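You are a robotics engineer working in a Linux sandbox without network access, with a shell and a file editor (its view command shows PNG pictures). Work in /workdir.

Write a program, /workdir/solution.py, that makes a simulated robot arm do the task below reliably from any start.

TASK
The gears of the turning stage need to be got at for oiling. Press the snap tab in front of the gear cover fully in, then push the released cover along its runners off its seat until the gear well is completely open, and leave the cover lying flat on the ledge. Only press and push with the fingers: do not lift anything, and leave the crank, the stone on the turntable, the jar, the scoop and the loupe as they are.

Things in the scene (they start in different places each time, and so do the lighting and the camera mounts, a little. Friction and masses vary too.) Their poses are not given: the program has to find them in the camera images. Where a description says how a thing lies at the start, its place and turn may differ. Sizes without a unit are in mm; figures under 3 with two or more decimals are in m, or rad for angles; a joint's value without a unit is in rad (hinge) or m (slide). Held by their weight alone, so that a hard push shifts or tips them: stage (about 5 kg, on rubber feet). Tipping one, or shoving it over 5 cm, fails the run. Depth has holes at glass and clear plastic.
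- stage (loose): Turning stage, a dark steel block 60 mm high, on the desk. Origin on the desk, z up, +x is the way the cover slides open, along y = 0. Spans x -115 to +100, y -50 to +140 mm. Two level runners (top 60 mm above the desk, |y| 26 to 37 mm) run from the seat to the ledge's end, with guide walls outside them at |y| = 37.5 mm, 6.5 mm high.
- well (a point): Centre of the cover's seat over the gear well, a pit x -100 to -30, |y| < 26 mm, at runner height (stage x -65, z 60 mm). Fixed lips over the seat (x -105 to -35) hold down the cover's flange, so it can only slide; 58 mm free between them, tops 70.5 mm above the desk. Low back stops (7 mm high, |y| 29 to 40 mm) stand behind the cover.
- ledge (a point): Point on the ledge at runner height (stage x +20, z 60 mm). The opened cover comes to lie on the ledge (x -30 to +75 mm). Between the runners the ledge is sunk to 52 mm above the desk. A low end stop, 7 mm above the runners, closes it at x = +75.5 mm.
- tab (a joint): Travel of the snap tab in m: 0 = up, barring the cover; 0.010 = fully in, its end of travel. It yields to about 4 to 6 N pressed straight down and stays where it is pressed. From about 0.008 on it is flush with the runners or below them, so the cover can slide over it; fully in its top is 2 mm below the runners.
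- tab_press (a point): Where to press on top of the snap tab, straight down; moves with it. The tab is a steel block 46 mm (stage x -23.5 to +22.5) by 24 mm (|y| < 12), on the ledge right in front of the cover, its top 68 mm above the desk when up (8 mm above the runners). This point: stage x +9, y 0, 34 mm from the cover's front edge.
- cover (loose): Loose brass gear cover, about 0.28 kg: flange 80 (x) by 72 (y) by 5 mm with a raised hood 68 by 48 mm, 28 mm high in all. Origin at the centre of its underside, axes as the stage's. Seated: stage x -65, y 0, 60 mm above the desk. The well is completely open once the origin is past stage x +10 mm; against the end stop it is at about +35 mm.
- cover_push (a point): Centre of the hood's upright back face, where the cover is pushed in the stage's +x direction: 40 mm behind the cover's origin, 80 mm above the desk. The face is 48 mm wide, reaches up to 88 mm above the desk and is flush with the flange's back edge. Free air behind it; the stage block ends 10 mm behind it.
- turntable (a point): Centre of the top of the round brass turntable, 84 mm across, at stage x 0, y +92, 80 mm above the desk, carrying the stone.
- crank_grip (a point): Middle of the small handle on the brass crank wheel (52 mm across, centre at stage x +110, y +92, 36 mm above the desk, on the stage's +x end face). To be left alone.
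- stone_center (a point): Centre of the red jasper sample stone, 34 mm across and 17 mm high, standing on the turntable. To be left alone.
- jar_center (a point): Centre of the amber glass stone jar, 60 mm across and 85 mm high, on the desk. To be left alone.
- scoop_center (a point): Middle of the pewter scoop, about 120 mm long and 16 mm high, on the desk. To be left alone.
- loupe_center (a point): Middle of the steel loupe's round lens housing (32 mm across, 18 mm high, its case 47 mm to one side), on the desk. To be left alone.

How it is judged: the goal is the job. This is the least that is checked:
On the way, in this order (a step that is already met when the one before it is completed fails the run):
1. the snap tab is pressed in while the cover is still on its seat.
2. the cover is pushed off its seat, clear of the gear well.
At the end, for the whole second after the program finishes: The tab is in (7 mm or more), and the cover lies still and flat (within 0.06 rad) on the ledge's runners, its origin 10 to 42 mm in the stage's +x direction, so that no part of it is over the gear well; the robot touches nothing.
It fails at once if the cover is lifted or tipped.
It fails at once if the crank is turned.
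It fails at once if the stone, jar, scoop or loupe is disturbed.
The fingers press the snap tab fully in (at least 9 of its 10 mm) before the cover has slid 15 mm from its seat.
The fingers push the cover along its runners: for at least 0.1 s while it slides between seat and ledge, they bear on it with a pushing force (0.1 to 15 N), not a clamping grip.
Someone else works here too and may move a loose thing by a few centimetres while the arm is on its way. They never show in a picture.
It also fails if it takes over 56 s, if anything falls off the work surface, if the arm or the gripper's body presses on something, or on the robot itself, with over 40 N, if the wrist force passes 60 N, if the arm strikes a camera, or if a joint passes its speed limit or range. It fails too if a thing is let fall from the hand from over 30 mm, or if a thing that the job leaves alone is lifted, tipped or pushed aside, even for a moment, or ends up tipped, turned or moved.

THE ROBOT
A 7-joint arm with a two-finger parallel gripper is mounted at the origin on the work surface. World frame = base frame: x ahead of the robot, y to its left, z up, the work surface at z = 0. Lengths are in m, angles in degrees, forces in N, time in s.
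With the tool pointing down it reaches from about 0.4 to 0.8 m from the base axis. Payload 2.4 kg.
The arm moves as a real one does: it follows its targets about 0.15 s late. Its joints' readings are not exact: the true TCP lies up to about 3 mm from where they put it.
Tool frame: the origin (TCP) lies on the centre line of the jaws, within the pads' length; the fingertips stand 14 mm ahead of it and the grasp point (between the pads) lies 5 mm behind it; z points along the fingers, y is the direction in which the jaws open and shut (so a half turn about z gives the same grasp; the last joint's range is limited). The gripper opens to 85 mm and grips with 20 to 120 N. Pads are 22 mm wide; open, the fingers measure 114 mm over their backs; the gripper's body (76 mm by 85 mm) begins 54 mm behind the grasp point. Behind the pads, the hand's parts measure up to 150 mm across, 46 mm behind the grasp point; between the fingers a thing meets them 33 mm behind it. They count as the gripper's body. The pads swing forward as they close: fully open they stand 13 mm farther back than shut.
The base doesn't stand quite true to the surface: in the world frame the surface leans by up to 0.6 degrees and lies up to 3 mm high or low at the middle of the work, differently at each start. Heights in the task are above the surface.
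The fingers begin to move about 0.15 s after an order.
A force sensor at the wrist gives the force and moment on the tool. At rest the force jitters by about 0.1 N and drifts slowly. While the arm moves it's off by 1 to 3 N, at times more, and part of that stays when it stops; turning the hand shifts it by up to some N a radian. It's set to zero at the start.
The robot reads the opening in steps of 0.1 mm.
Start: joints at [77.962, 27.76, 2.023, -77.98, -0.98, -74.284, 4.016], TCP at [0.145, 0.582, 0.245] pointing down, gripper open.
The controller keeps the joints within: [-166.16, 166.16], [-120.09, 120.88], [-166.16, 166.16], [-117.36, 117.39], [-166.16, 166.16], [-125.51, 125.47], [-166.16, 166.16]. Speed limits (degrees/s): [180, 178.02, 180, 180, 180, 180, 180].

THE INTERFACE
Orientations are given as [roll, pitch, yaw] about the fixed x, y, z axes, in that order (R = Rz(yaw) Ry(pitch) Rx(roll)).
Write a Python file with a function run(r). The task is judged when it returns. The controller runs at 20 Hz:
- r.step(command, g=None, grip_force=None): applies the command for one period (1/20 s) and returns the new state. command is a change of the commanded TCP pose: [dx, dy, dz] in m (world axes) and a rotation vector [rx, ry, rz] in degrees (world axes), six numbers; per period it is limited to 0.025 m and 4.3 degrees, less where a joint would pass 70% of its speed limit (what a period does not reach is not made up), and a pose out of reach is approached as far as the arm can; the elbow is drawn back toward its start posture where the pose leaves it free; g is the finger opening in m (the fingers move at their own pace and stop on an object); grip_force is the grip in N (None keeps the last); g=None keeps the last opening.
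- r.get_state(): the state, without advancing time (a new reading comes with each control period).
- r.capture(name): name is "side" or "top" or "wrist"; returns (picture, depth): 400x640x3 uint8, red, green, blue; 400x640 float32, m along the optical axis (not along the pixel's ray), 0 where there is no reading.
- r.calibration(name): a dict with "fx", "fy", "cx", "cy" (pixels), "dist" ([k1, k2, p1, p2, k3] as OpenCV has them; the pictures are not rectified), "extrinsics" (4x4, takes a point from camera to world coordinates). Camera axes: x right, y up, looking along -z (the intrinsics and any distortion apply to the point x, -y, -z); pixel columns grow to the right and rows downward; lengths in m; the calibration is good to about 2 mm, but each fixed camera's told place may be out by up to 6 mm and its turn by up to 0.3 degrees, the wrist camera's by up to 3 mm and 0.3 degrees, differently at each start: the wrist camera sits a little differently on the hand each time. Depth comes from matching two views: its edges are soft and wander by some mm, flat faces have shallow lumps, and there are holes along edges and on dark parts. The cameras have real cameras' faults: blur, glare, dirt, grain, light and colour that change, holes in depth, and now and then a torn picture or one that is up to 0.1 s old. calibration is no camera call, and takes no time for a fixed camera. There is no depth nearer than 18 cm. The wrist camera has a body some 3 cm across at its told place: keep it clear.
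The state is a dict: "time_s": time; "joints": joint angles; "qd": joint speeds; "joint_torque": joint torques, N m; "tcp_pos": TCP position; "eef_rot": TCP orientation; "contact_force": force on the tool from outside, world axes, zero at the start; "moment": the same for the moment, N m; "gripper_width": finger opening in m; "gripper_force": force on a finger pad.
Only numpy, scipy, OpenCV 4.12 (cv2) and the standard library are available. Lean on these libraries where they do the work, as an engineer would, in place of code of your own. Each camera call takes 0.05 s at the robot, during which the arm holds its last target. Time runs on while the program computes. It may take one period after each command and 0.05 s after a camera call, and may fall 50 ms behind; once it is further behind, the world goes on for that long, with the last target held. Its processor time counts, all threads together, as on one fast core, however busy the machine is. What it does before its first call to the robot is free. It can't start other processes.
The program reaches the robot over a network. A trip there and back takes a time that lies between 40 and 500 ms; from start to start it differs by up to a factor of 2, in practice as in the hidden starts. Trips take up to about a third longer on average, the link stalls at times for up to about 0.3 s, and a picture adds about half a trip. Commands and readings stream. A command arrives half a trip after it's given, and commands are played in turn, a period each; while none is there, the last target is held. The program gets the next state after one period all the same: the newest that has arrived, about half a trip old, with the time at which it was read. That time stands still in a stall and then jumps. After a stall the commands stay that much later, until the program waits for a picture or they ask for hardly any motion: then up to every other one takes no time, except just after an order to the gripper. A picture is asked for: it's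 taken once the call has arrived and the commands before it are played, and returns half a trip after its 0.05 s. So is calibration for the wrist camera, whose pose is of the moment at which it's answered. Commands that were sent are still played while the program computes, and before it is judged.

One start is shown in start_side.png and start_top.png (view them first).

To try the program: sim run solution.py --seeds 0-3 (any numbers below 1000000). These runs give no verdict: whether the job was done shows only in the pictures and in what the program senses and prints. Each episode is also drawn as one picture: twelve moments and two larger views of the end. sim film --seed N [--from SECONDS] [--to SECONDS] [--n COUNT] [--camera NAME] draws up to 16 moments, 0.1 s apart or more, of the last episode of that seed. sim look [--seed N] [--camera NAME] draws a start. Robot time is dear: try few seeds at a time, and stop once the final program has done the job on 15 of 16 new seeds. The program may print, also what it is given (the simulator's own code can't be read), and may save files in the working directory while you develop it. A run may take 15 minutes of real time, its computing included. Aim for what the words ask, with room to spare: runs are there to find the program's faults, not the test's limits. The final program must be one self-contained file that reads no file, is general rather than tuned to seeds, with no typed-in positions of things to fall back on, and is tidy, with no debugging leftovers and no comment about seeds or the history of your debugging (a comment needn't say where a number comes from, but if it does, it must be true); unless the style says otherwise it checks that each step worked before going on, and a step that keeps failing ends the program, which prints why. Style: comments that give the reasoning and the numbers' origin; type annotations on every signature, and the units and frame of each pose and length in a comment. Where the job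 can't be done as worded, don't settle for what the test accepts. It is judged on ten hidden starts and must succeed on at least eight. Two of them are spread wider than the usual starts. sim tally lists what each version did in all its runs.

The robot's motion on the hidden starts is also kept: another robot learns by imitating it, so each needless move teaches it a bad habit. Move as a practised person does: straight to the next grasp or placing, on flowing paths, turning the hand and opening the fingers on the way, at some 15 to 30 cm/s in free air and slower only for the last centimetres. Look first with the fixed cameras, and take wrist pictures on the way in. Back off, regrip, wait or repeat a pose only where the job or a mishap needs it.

View /workdir/start_side.png

View /workdir/start_top.png

```bash
cd /workdir; ls -la; sim --help; python -V; nproc
```

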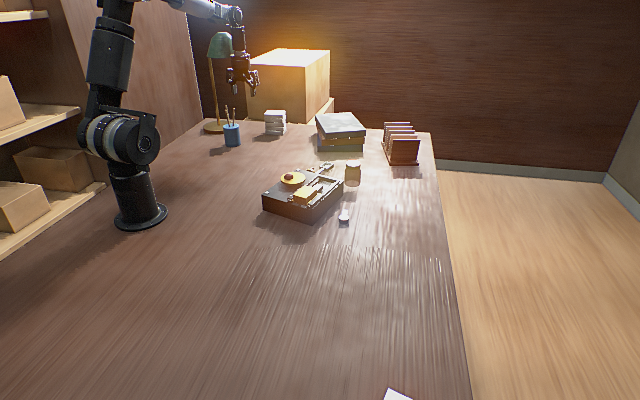

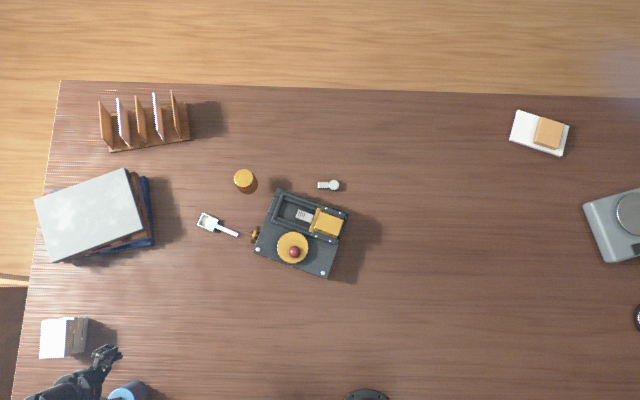

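```text
total 736
drwxr-xr-x  3 agent agent   4096 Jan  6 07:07 .
drwxr-xr-x 23 root  root    4096 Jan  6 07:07 ..
drwxr-xr-x  2 agent agent   4096 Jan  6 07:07 pics
-rw-r--r--  1 agent agent 378519 Jan  1  1970 start_side.png
-rw-r--r--  1 agent agent 359616 Jan  1  1970 start_top.png
usage: sim [-h] {run,look,film,tally} ...

positional arguments:
  {run,look,film,tally}

options:
  -h, --help            show this help message and exit
Python 3.13.15
4
```

```bash
cd /workdir; sim run --help; sim look --help; sim film --help; ls pics
cat > probe.py <<'E'
import numpy as np, pickle, time, os
def run(r):
    s=r.get_state(); print(s)
    d={'s':s}
    for n in ('top','side','wrist'):
        d[n]=(r.capture(n), r.calibration(n)); print(n, d[n][1], r.get_state()['time_s'])
    k=len([f for f in os.listdir('.') if f.startswith('d0_')])
    pickle.dump(d,open(f'd0_{k}_{os.getpid()}.pkl','wb'))
E
sim run probe.py --seeds 0-5; ls . pics
```

```text
usage: sim run [-h] [--seeds SEEDS] [--film] program

positional arguments:
  program

options:
  -h, --help     show this help message and exit
  --seeds SEEDS
  --film
usage: sim look [-h] [--seed SEED] [--camera CAMERA]

options:
  -h, --help       show this help message and exit
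  --seed SEED
  --camera CAMERA
usage: sim film [-h] [--seed SEED] [--from START] [--to STOP] [--n N]
                [--camera CAMERA]

options:
  -h, --help       show this help message and exit
  --seed SEED
  --from START
  --to STOP
  --n N
  --camera CAMERA
seed 0: ran (2.07 s)
  peaks (forces smoothed over 0.04 s; joint_speed as a share of its limit): {'wrist_N': 0.02, 'joint_speed': 0.0}
  printed:
    {'time_s': 0.0, 'joints': array([ 77.96232762,  27.81860156,   2.02674237, -77.98255435,
            -0.97464492, -74.28412142,   4.01662348]), 'qd': array([-0.15410796, -0.07417021, -0.14443692, -0.00101966,  0.08882408,
            0.2417213 ,  0.02982309]), 'joint_torque': array([-5.76140306e-02, -3.52677239e+01, -1.56256201e+00,  1.65962517e+01,
           -6.20305431e-01, -7.14404462e-03,  3.46255250e-02]), 'tcp_pos': array([0.1447432 , 0.58221039, 0.24461799]), 'eef_rot': array([-1.79996977e+02,  6.86510909e-02,  7.60384379e+01]), 'contact_force': array([0., 0., 0.]), 'moment': array([-0.0042465 , -0.00274679, -0.00638741]), 'gripper_force': 0.0, 'gripper_width': 0.085396}
    top {'fx': 427.825, 'fy': 427.825, 'cx': 319.84, 'cy': 199.305, 'dist': array([0., 0., 0., 0., 0.]), 'extrinsics': array([[-0.02638801,  0.97973183, -0.19856793,  0.34175804],
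           [-0.99962186, -0.02739806, -0.00234035,  0.12072919],
           [-0.00773329,  0.19843109,  0.98008433,  1.20220886],
           [ 0.        ,  0.        ,  0.        ,  1.        ]])} 0.1667
    side {'fx': 366.73, 'fy': 366.79, 'cx': 320.78, 'cy': 191.74, 'dist': array([-3.283e-02,  3.659e-02, -2.300e-04,  3.000e-05, -1.260e-02]), 'extrinsics': array([[ 0.97910774, -0.10961058,  0.17127041,  0.76494664],
           [ 0.2031119 ,  0.48711349, -0.84939155, -0.84062799],
           [ 0.00967417,  0.8664329 ,  0.4991998 ,  0.65170177],
           [ 0.        ,  0.        ,  0.        ,  1.        ]])} 0.3833
    wrist {'fx': 361.425, 'fy': 361.0166666666667, 'cx': 322.44166666666666, 'cy': 199.58333333333331, 'dist': array([-5.458e-02,  6.029e-02,  8.000e-05,  9.400e-04, -1.958e-02]), 'extrinsics': array([[ 9.70341551e-01,  2.31839079e-01,  6.84683580e-02,
             1.78115969e-01],
           [-2.41737456e-01,  9.29988065e-01,  2.76920930e-01,
             6.49600677e-01],
           [ 5.26337642e-04, -2.85259252e-01,  9.58450250e-01,
             3.72510103e-01],
           [ 0.00000000e+00,  0.00000000e+00,  0.00000000e+00,
             1.00000000e+00]])} 0.7083
seed 1: ran (1.98 s)
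  peaks (forces smoothed over 0.04 s; joint_speed as a share of its limit): {'wrist_N': 0.02, 'joint_speed': 0.0}
  printed:
    {'time_s': 0.0, 'joints': array([ 77.9635876 ,  27.81831409,   2.0267895 , -77.98267692,
            -0.97446409, -74.28410832,   4.0163695 ]), 'qd': array([-0.14371359,  0.00171477,  0.17542795,  0.15686215,  0.09163543,
            0.16764891,  0.0625314 ]), 'joint_torque': array([-3.31834854e-01, -3.49767754e+01, -1.62448982e+00,  1.66893901e+01,
           -6.02540230e-01,  2.40737137e-02,  3.40544635e-02]), 'tcp_pos': array([0.14472894, 0.58221318, 0.24461998]), 'eef_rot': array([-1.79996779e+02,  6.84858367e-02,  7.60399466e+01]), 'contact_force': array([0., 0., 0.]), 'moment': array([ 0.00630316, -0.01442133,  0.0042667 ]), 'gripper_force': 0.0, 'gripper_width': 0.085396}
    top {'fx': 427.825, 'fy': 427.825, 'cx': 319.84, 'cy': 199.305, 'dist': array([0., 0., 0., 0., 0.]), 'extrinsics': array([[-4.10729648e-02,  9.79226280e-01, -1.98567128e-01,
             3.34163164e-01],
           [-9.99120068e-01, -4.19411669e-02, -1.66540609e-04,
             1.38662962e-01],
           [-8.49121801e-03,  1.98385563e-01,  9.80087276e-01,
             1.22241068e+00],
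           [ 0.00000000e+00,  0.00000000e+00,  0.00000000e+00,
             1.00000000e+00]])} 0.1417
    side {'fx': 366.73, 'fy': 366.79, 'cx': 320.78, 'cy': 191.74, 'dist': array([-3.283e-02,  3.659e-02, -2.300e-04,  3.000e-05, -1.260e-02]), 'extrinsics': array([[ 0.98215988, -0.06802036,  0.17531456,  0.76993651],
           [ 0.18519751,  0.51158481, -0.83903687, -0.82228998],
           [-0.03261667,  0.85653617,  0.51505528,  0.66759013],
           [ 0.        ,  0.        ,  0.        ,  1.        ]])} 0.3583
    wrist {'fx': 361.425, 'fy': 361.0166666666667, 'cx': 322.44166666666666, 'cy': 199.58333333333331, 'dist': array([-5.458e-02,  6.029e-02,  8.000e-05,  9.400e-04, -1.958e-02]), 'extrinsics': array([[ 9.70347069e-01,  2.31816873e-01,  6.84653438e-02,
             1.78098652e-01],
           [-2.41715314e-01,  9.29993962e-01,  2.76920453e-01,
             6.49603880e-01],
           [ 5.22477297e-04, -2.85258072e-01,  9.58450603e-01,
             3.72509990e-01],
           [ 0.00000000e+00,  0.00000000e+00,  0.00000000e+00,
             1.00000000e+00]])} 0.6417
seed 2: ran (1.92 s)
  peaks (forces smoothed over 0.04 s; joint_speed as a share of its limit): {'wrist_N': 0.03, 'joint_speed': 0.0}
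  printed:
    {'time_s': 0.0, 'joints': array([ 77.96237889,  27.7610279 ,   2.02660178, -77.98275306,
            -0.97477321, -74.28364537,   4.01644644]), 'qd': array([ 0.0996252 ,  0.04778756,  0.10179075, -0.09031435,  0.0379343 ,
           -0.0174357 ,  0.03997873]), 'joint_torque': array([ 8.83419494e-03, -3.94466081e+01, -1.57780978e+00,  1.65919171e+01,
           -6.06478654e-01, -6.07150687e-03, -5.96864816e-03]), 'tcp_pos': array([0.14474948, 0.58223329, 0.24521936]), 'eef_rot': array([-1.79995213e+02,  1.08224538e-02,  7.60385811e+01]), 'contact_force': array([0., 0., 0.]), 'moment': array([ 0.00158743,  0.00828172, -0.00451053]), 'gripper_force': 0.0, 'gripper_width': 0.085396}
    top {'fx': 427.825, 'fy': 427.825, 'cx': 319.84, 'cy': 199.305, 'dist': array([0., 0., 0., 0., 0.]), 'extrinsics': array([[-0.11006915,  0.97278395, -0.20390233,  0.33331806],
           [-0.99391224, -0.10872202,  0.01783223,  0.14644633],
           [-0.00482177,  0.2046238 ,  0.97882882,  1.22503634],
           [ 0.        ,  0.        ,  0.        ,  1.        ]])} 0.1417
    side {'fx': 366.73, 'fy': 366.79, 'cx': 320.78, 'cy': 191.74, 'dist': array([-3.283e-02,  3.659e-02, -2.300e-04,  3.000e-05, -1.260e-02]), 'extrinsics': array([[ 0.98027114, -0.11834718,  0.15831118,  0.75946915],
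           [ 0.19702863,  0.52122903, -0.83036138, -0.82349163],
           [ 0.01575454,  0.84517113,  0.53426356,  0.68377395],
           [ 0.        ,  0.        ,  0.        ,  1.        ]])} 0.325
    wrist {'fx': 361.425, 'fy': 361.0166666666667, 'cx': 322.44166666666666, 'cy': 199.58333333333331, 'dist': array([-5.458e-02,  6.029e-02,  8.000e-05,  9.400e-04, -1.958e-02]), 'extrinsics': array([[ 9.70340245e-01,  2.31904928e-01,  6.82635583e-02,
             1.78091115e-01],
           [-2.41742770e-01,  9.30272946e-01,  2.75957750e-01,
             6.49499714e-01],
           [ 4.92220714e-04, -2.84275132e-01,  9.58742618e-01,
             3.73190314e-01],
           [ 0.00000000e+00,  0.00000000e+00,  0.00000000e+00,
             1.00000000e+00]])} 0.5833
seed 3: ran (2.16 s)
  peaks (forces smoothed over 0.04 s; joint_speed as a share of its limit): {'wrist_N': 0.02, 'joint_speed': 0.0}
  printed:
    {'time_s': 0.0, 'joints': array([ 77.96111852,  27.7610041 ,   2.0260996 , -77.98276164,
            -0.97460993, -74.28389767,   4.01649425]), 'qd': array([ 0.01819176,  0.08080093, -0.02949328, -0.06509493,  0.01198317,
           -0.10678126,  0.00672274]), 'joint_torque': array([ 3.41950081e-01, -3.93526795e+01, -1.41391874e+00,  1.65710114e+01,
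           -5.89773387e-01,  2.13102713e-02,  4.18978739e-02]), 'tcp_pos': array([0.14476571, 0.58222714, 0.24521981]), 'eef_rot': array([-1.79995307e+02,  1.10619914e-02,  7.60367844e+01]), 'contact_force': array([0., 0., 0.]), 'moment': array([-0.00419503, -0.00583184, -0.0089179 ]), 'gripper_force': 0.0, 'gripper_width': 0.085396}
    top {'fx': 427.825, 'fy': 427.825, 'cx': 319.84, 'cy': 199.305, 'dist': array([0., 0., 0., 0., 0.]), 'extrinsics': array([[ 0.02315951,  0.98300657, -0.18210362,  0.33634991],
           [-0.99969218,  0.02114994, -0.01296985,  0.13462543],
           [-0.00889796,  0.18234794,  0.9831938 ,  1.22231201],
           [ 0.        ,  0.        ,  0.        ,  1.        ]])} 0.175
    side {'fx': 366.73, 'fy': 366.79, 'cx': 320.78, 'cy': 191.74, 'dist': array([-3.283e-02,  3.659e-02, -2.300e-04,  3.000e-05, -1.260e-02]), 'extrinsics': array([[ 0.97949571, -0.11763936,  0.1635516 ,  0.73789643],
           [ 0.20064575,  0.49648413, -0.84453821, -0.81501105],
           [ 0.01815016,  0.86003749,  0.50990792,  0.65188253],
           [ 0.        ,  0.        ,  0.        ,  1.        ]])} 0.4167
    wrist {'fx': 361.425, 'fy': 361.0166666666667, 'cx': 322.44166666666666, 'cy': 199.58333333333331, 'dist': array([-5.458e-02,  6.029e-02,  8.000e-05,  9.400e-04, -1.958e-02]), 'extrinsics': array([[ 9.70334219e-01,  2.31929620e-01,  6.82653274e-02,
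             1.78111777e-01],
           [-2.41766945e-01,  9.30266549e-01,  2.75958136e-01,
             6.49491376e-01],
           [ 4.97915174e-04, -2.84275922e-01,  9.58742381e-01,
             3.73198609e-01],
           [ 0.00000000e+00,  0.00000000e+00,  0.00000000e+00,
             1.00000000e+00]])} 0.7917
seed 4: ran (1.98 s)
  peaks (forces smoothed over 0.04 s; joint_speed as a share of its limit): {'wrist_N': 0.02, 'joint_speed': 0.0}
  printed:
    {'time_s': 0.0, 'joints': array([ 77.96325857,  27.81830307,   2.02671475, -78.02887949,
            -0.97450578, -74.28413898,   4.01622827]), 'qd': array([-0.04527219, -0.06344821, -0.06375412,  0.06378291,  0.03813323,
           -0.03494987,  0.02875917]), 'joint_torque': array([-2.42791735e-01, -3.50159585e+01, -1.63360464e+00,  1.42618643e+01,
           -6.38346800e-01,  6.12891599e-02, -1.50994074e-02]), 'tcp_pos': array([0.14466917, 0.58188725, 0.24430498]), 'eef_rot': array([-1.79999849e+02,  1.14600594e-01,  7.60404617e+01]), 'contact_force': array([0., 0., 0.]), 'moment': array([ 0.01656426, -0.01189715,  0.01778812]), 'gripper_force': 0.0, 'gripper_width': 0.085396}
    top {'fx': 427.825, 'fy': 427.825, 'cx': 319.84, 'cy': 199.305, 'dist': array([0., 0., 0., 0., 0.]), 'extrinsics': array([[ 0.09056622,  0.97522405, -0.20183116,  0.33230841],
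           [-0.99587858,  0.08967459, -0.0135764 ,  0.12705434],
           [ 0.00485909,  0.2022289 ,  0.97932623,  1.22837906],
           [ 0.        ,  0.        ,  0.        ,  1.        ]])} 0.15
    side {'fx': 366.73, 'fy': 366.79, 'cx': 320.78, 'cy': 191.74, 'dist': array([-3.283e-02,  3.659e-02, -2.300e-04,  3.000e-05, -1.260e-02]), 'extrinsics': array([[ 0.97070802, -0.11918557,  0.20861624,  0.78406879],
           [ 0.2402226 ,  0.49722164, -0.83370483, -0.84858865],
           [-0.00436293,  0.8593983 ,  0.5112881 ,  0.68686969],
           [ 0.        ,  0.        ,  0.        ,  1.        ]])} 0.35
    wrist {'fx': 361.425, 'fy': 361.0166666666667, 'cx': 322.44166666666666, 'cy': 199.58333333333331, 'dist': array([-5.458e-02,  6.029e-02,  8.000e-05,  9.400e-04, -1.958e-02]), 'extrinsics': array([[ 9.70348546e-01,  2.31768425e-01,  6.86082887e-02,
             1.78054942e-01],
           [-2.41709254e-01,  9.29753756e-01,  2.77731147e-01,
             6.49362816e-01],
           [ 5.80496566e-04, -2.86079273e-01,  9.58205778e-01,
             3.72112125e-01],
           [ 0.00000000e+00,  0.00000000e+00,  0.00000000e+00,
             1.00000000e+00]])} 0.6417
seed 5: ran (2.09 s)
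  peaks (forces smoothed over 0.04 s; joint_speed as a share of its limit): {'wrist_N': 0.02, 'joint_speed': 0.0}
  printed:
    {'time_s': 0.0, 'joints': array([ 77.96254762,  27.8187541 ,   2.02663681, -77.9828218 ,
            -0.97454739, -74.28393528,   4.01618782]), 'qd': array([-0.08750572, -0.14750317,  0.04382865,  0.00791313,  0.06137532,
           -0.16380053, -0.1094102 ]), 'joint_torque': array([-3.31894062e-02, -3.54021235e+01, -1.57888550e+00,  1.65259177e+01,
           -6.35414512e-01, -2.03291858e-02,  4.99603225e-02]), 'tcp_pos': array([0.1447412 , 0.58220967, 0.24461457]), 'eef_rot': array([-1.79996942e+02,  6.88895553e-02,  7.60389781e+01]), 'contact_force': array([0., 0., 0.]), 'moment': array([-0.00139987,  0.00374701,  0.0060065 ]), 'gripper_force': 0.0, 'gripper_width': 0.085396}
    top {'fx': 427.825, 'fy': 427.825, 'cx': 319.84, 'cy': 199.305, 'dist': array([0., 0., 0., 0., 0.]), 'extrinsics': array([[-0.01599702,  0.98075044, -0.194609  ,  0.33422168],
           [-0.99984157, -0.01417118,  0.01077076,  0.13942813],
           [ 0.00780559,  0.19475047,  0.98082176,  1.21092917],
           [ 0.        ,  0.        ,  0.        ,  1.        ]])} 0.1667
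    side {'fx': 366.73, 'fy': 366.79, 'cx': 320.78, 'cy': 191.74, 'dist': array([-3.283e-02,  3.659e-02, -2.300e-04,  3.000e-05, -1.260e-02]), 'extrinsics': array([[ 0.98300224, -0.07384614,  0.16808732,  0.74755136],
           [ 0.18251995,  0.49194492, -0.85127943, -0.8317205 ],
           [-0.019826  ,  0.86748887,  0.49706135,  0.66515542],
           [ 0.        ,  0.        ,  0.        ,  1.        ]])} 0.4
    wrist {'fx': 361.425, 'fy': 361.0166666666667, 'cx': 322.44166666666666, 'cy': 199.58333333333331, 'dist': array([-5.458e-02,  6.029e-02,  8.000e-05,  9.400e-04, -1.958e-02]), 'extrinsics': array([[ 9.70341837e-01,  2.31837775e-01,  6.84687203e-02,
             1.78110870e-01],
           [-2.41736309e-01,  9.29988056e-01,  2.76921961e-01,
             6.49607203e-01],
           [ 5.25879296e-04, -2.85260340e-01,  9.58449927e-01,
             3.72500737e-01],
           [ 0.00000000e+00,  0.00000000e+00,  0.00000000e+00,
             1.00000000e+00]])} 0.7333
6 run
.:
d0_0_868.pkl
d0_1_865.pkl
d0_2_866.pkl
d0_3_867.pkl
d0_4_1528.pkl
d0_5_1526.pkl
pics
probe.py
start_side.png
start_top.png

pics:
```

```bash
cd /workdir; mkdir -p data; mv d0_* data; cat > v.py <<'E'
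import pickle,glob,cv2,numpy as np
def cloud(dep,c):
    K=np.array([[c['fx'],0,c['cx']],[0,c['fy'],c['cy']],[0,0,1]])
    v,u=np.mgrid[:400,:640]
    n=cv2.undistortPoints(np.stack([u,v],-1).reshape(-1,1,2).astype(np.float32),K,c['dist']).reshape(400,640,2)
    P=np.stack([n[...,0]*dep,-n[...,1]*dep,-dep],-1)
    T=c['extrinsics']; return P@T[:3,:3].T+T[:3,3]
if __name__=='__main__':
  rows=[];tops=[]
  for f in sorted(glob.glob('data/d0_*')):
    d=pickle.load(open(f,'rb')); (im,dep),c=d['top']; P=cloud(dep,c)
    h=cv2.applyColorMap(np.clip((P[...,2]+.01)/.11*255,0,255).astype(np.uint8),cv2.COLORMAP_JET); h[dep==0]=0
    sl=np.s_[130:330,190:420]
    rows.append(np.vstack([cv2.resize(x[sl],None,fx=2,fy=2,interpolation=cv2.INTER_CUBIC) for x in (im[...,::-1],h)]))
  cv2.imwrite('a.png',np.vstack([np.hstack(rows[:3]),np.hstack(rows[3:])]))
  cv2.imwrite('b.png',d['wrist'][0][0][...,::-1])
E
python v.py
```

View /workdir/a.png

View /workdir/b.png

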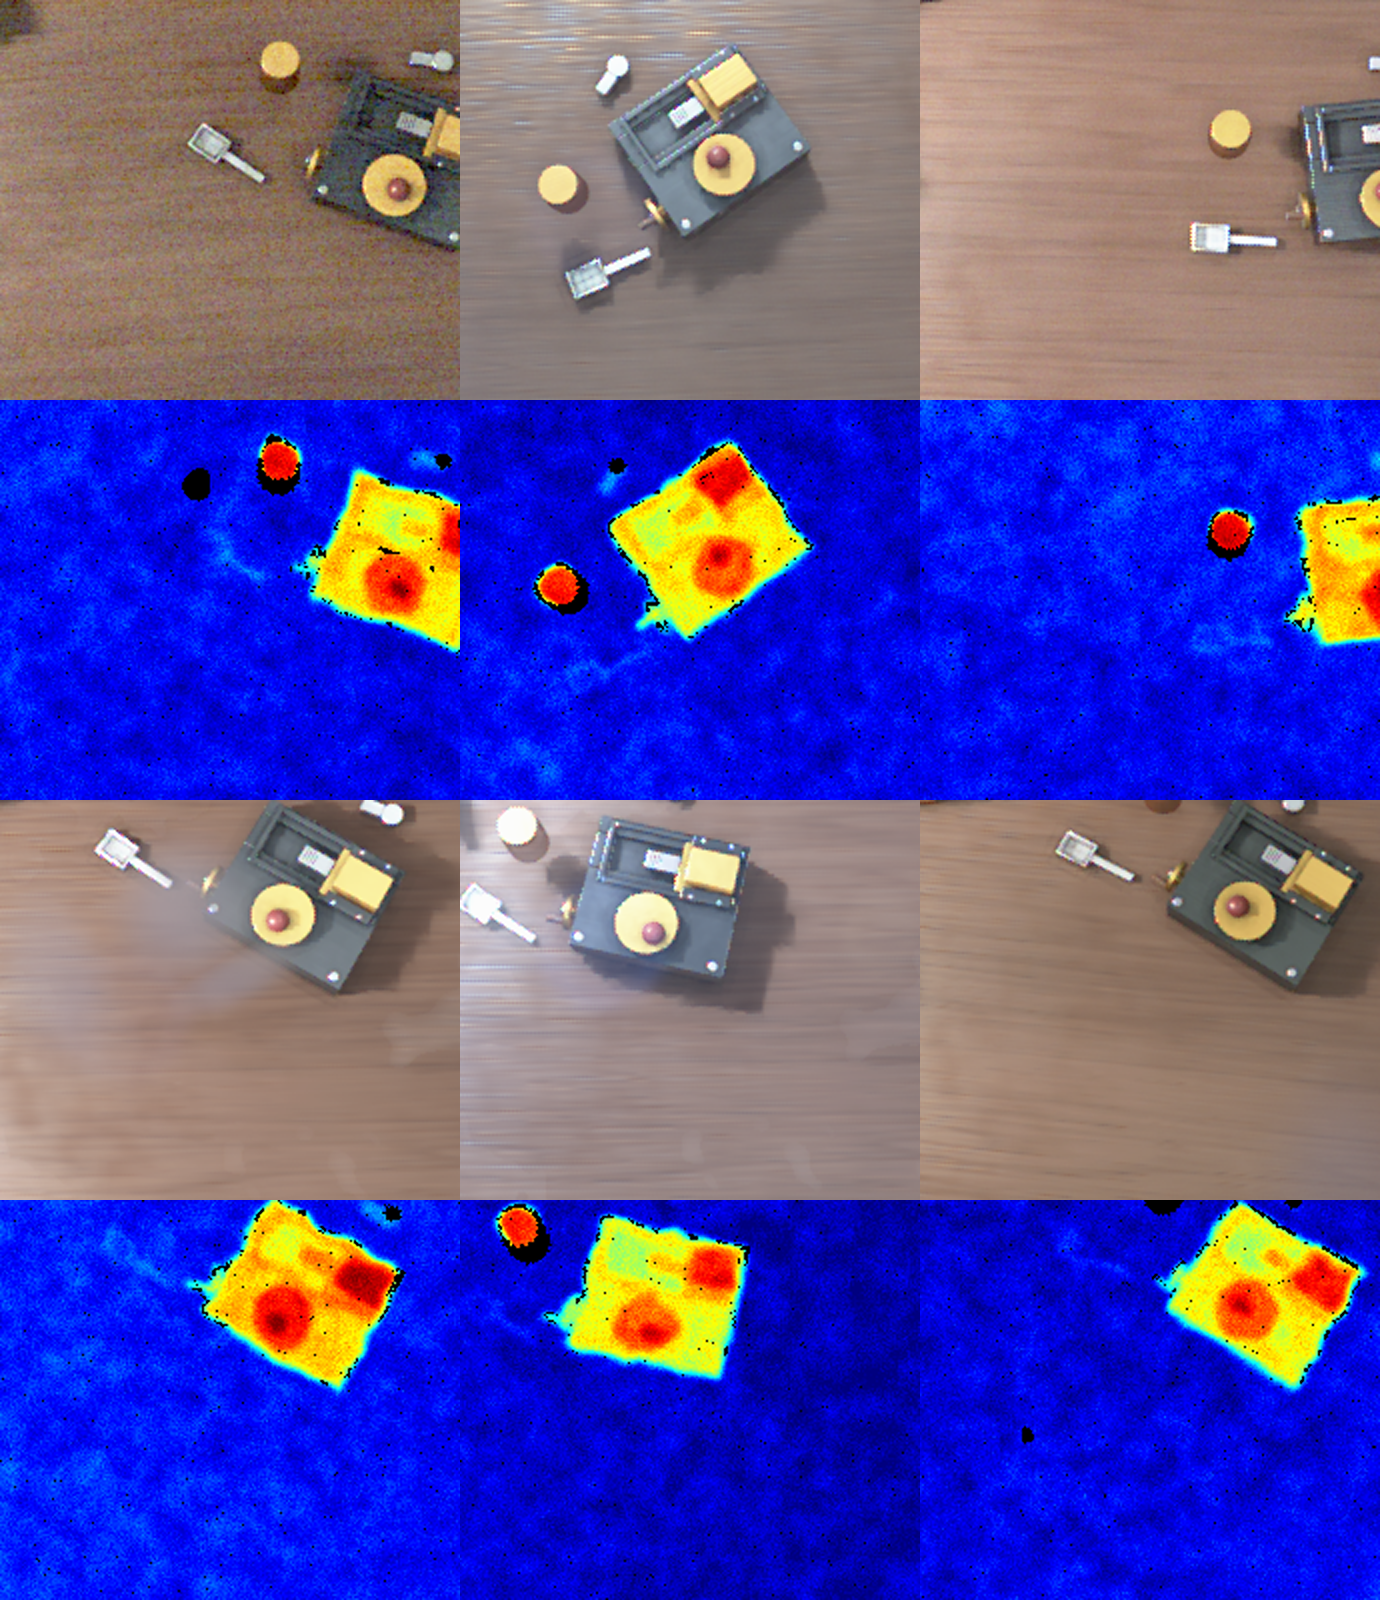

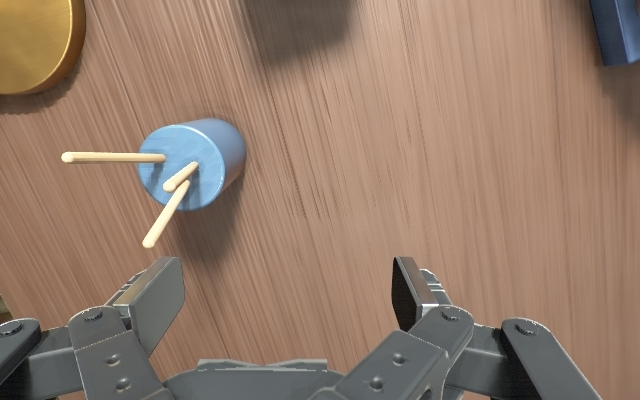

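```bash
cd /workdir; cat > perc.py <<'E'
from __future__ import annotations
from dataclasses import dataclass
from typing import Any
import cv2, numpy as np
from scipy.ndimage import map_coordinates
from scipy.optimize import least_squares
from scipy.spatial.transform import Rotation
Array=np.ndarray
HALF=0.2
def height_model(cover_x, tab_top):
    y,x=np.mgrid[-200:201,-200:201]/1000
    ay=abs(y); h=np.zeros(x.shape,np.float32)
    def box(x0,x1,y0,y1): return (x>=x0)&(x<=x1)&(ay>=y0)&(ay<=y1)
    h[(x>=-.115)&(x<=.1)&(y>=-.05)&(y<=.14)]=.06
    h[box(-.03,.0755,0,.026)]=.052
    h[box(-.105,.0755,.0375,.045)]=.0665
    h[box(.0755,.083,0,.045)]=.067
    h[box(-.0235,.0225,0,.012)]=tab_top
    h[box(cover_x-.04,cover_x+.04,0,.036)]=.065
    h[box(-.105,-.035,.029,.045)]=.0705
    h[box(cover_x-.04,cover_x+.028,0,.024)]=.088
    h[np.hypot(x,y-.092)<=.042]=.08
    return h
def cloud(depth,cal,T,stride):
    v,u=np.nonzero(depth[::stride,::stride]>0); v=v*stride;u=u*stride
    K=np.array([[cal['fx'],0,cal['cx']],[0,cal['fy'],cal['cy']],[0,0,1]])
    n=cv2.undistortPoints(np.stack([u,v],-1).astype(np.float32)[:,None],K,np.asarray(cal['dist']))[:,0]
    d=depth[v,u]
    return np.stack([n[:,0]*d,-n[:,1]*d,-d],-1)@T[:3,:3].T+T[:3,3]
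CELL=.005
def search(P,model,lo,hi,yaws):
    lo=np.asarray(lo)-HALF; hi=np.asarray(hi)+HALF
    shape=np.ceil((hi-lo)/CELL).astype(int)+1
    ij=np.round((P[:,:2]-lo)/CELL).astype(int)
    ok=((ij>=0)&(ij<shape)).all(1); k=ij[ok,1]*shape[0]+ij[ok,0]
    cnt=np.bincount(k,minlength=shape.prod()); s=np.bincount(k,np.clip(P[ok,2],0,.11),minlength=shape.prod())
    w=(cnt>0).reshape(shape[::-1]).astype(np.float32); h=(s/np.maximum(cnt,1)).reshape(shape[::-1]).astype(np.float32)
    small=cv2.GaussianBlur(model,(0,0),3)[::5,::5].copy()
    mask=cv2.dilate((model>0).astype(np.float32),np.ones((41,41)))[::5,::5].copy()
    best=(np.inf,)
    for a in yaws:
        M=cv2.getRotationMatrix2D((40,40),-np.degrees(a),1)
        t=cv2.warpAffine(small,M,(81,81)); m=cv2.warpAffine(mask,M,(81,81))
        c=lambda A,B: cv2.matchTemplate(A,B,cv2.TM_CCORR)
        miss=.015**2
        cost=(c(h*h-miss*w,m)-2*c(h,m*t)+c(w,m*t*t))/m.sum()+miss
        mn,_,loc,_=cv2.minMaxLoc(cost)
        if mn<best[0]: best=(mn,*(lo+HALF+np.array(loc)*CELL),a)
    return best
def to_stage(P,q):
    c,s=np.cos(q[3]),np.sin(q[3]); d=P-q[:3]
    return np.stack([c*d[:,0]+s*d[:,1],-s*d[:,0]+c*d[:,1],d[:,2]],-1)
def refine(P,model,q0,blur):
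    L=to_stage(P,q0); ok=(L[:,0]>-.135)&(L[:,0]<.12)&(L[:,1]>-.07)&(L[:,1]<.16)&(L[:,2]<.11)&~((L[:,0]>.095)&(abs(L[:,1]-.092)<.035))
    P=P[ok]; P=P[::max(1,len(P)//4000)]
    H=cv2.GaussianBlur(model,(0,0),blur)
    def res(q):
        L=to_stage(P,q)
        return L[:,2]-q[4]*L[:,0]-q[5]*L[:,1]-map_coordinates(H,[(L[:,1]+HALF)*1000,(L[:,0]+HALF)*1000],order=1)
    f=least_squares(res,np.r_[q0[:4],0,0],loss='soft_l1',f_scale=.003,x_scale=[1,1,1,10,10,10],max_nfev=25,ftol=1e-4)
    return f.x,np.mean(abs(f.fun)<.006),len(P),f.nfev
E
cat > t.py <<'E'
from perc import *
import pickle,glob,time
m=height_model(-.065,.068)
for f in sorted(glob.glob('data/d0_*')):
  d=pickle.load(open(f,'rb'))
  for cam in('top','side'):
    (im,dep),c=d[cam]; t=time.process_time()
    P=cloud(dep,c,c['extrinsics'],1 if cam=='side' else 2 if 0 else 1)
    t1=time.process_time()
    b=search(P,m,(.3,-.4),(.85,.4),np.radians(np.arange(0,360,10)));t2=time.process_time()
    q,inl,n,nf=refine(P,m,np.array([b[1],b[2],0,b[3]]),4)
    print(cam,round(b[0]**.5,4),np.round(b[1:3],3),np.degrees(b[3]).round(),q[:3].round(4),np.degrees(q[3:]).round(1),round(inl,2),n,nf,np.round([t1-t,t2-t1,time.process_time()-t2],2))
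E
OMP_NUM_THREADS=1 python t.py
```

```text
top 0.0114 [ 0.575 -0.095] 60.0 [ 0.5729 -0.0904  0.0021] [63.7  1.  -0.5] 0.77 6337 17 [0.18 0.08 0.06]
side 0.0122 [ 0.57  -0.085] 60.0 [ 5.711e-01 -8.720e-02  4.000e-04] [62.8  0.4 -0.3] 0.63 5872 5 [0.03 0.08 0.04]
top 0.0104 [0.61  0.185] 120.0 [0.6084 0.1862 0.0012] [123.4  -0.2  -0.6] 0.82 6429 6 [0.05 0.08 0.04]
side 0.0118 [0.615 0.18 ] 120.0 [ 0.6148  0.1798 -0.005 ] [122.5   0.8   0.2] 0.59 3836 8 [0.03 0.08 0.04]
top 0.0134 [ 0.565 -0.125] 100.0 [ 0.5653 -0.1235  0.006 ] [98.  -0.1 -0.4] 0.78 6626 6 [0.04 0.08 0.04]
side 0.0114 [ 0.565 -0.115] 100.0 [ 0.5676 -0.121  -0.0039] [96.2  0.3 -0.3] 0.68 6608 5 [0.03 0.08 0.04]
top 0.0115 [0.685 0.045] 60.0 [0.6818 0.0446 0.0058] [58.4  0.2 -0.5] 0.79 6604 9 [0.03 0.08 0.06]
side 0.0126 [0.675 0.045] 60.0 [0.6741 0.0452 0.0047] [59.3  0.5  0.4] 0.57 4763 13 [0.03 0.08 0.04]
top 0.0103 [0.675 0.21 ] 80.0 [ 0.6742  0.2083 -0.0022] [77.1  0.7  0.1] 0.77 6530 6 [0.03 0.09 0.05]
side 0.0132 [0.67  0.215] 80.0 [0.6711 0.2099 0.0024] [77.4  0.9  0.7] 0.57 3490 15 [0.03 0.08 0.04]
top 0.01 [0.7   0.015] 60.0 [ 7.009e-01  1.570e-02 -2.000e-04] [62.7 -0.2 -0.3] 0.78 6270 7 [0.04 0.08 0.05]
side 0.0127 [0.7   0.015] 60.0 [0.7002 0.0155 0.0024] [62.3 -0.5  0.1] 0.61 4884 7 [0.03 0.08 0.04]
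```

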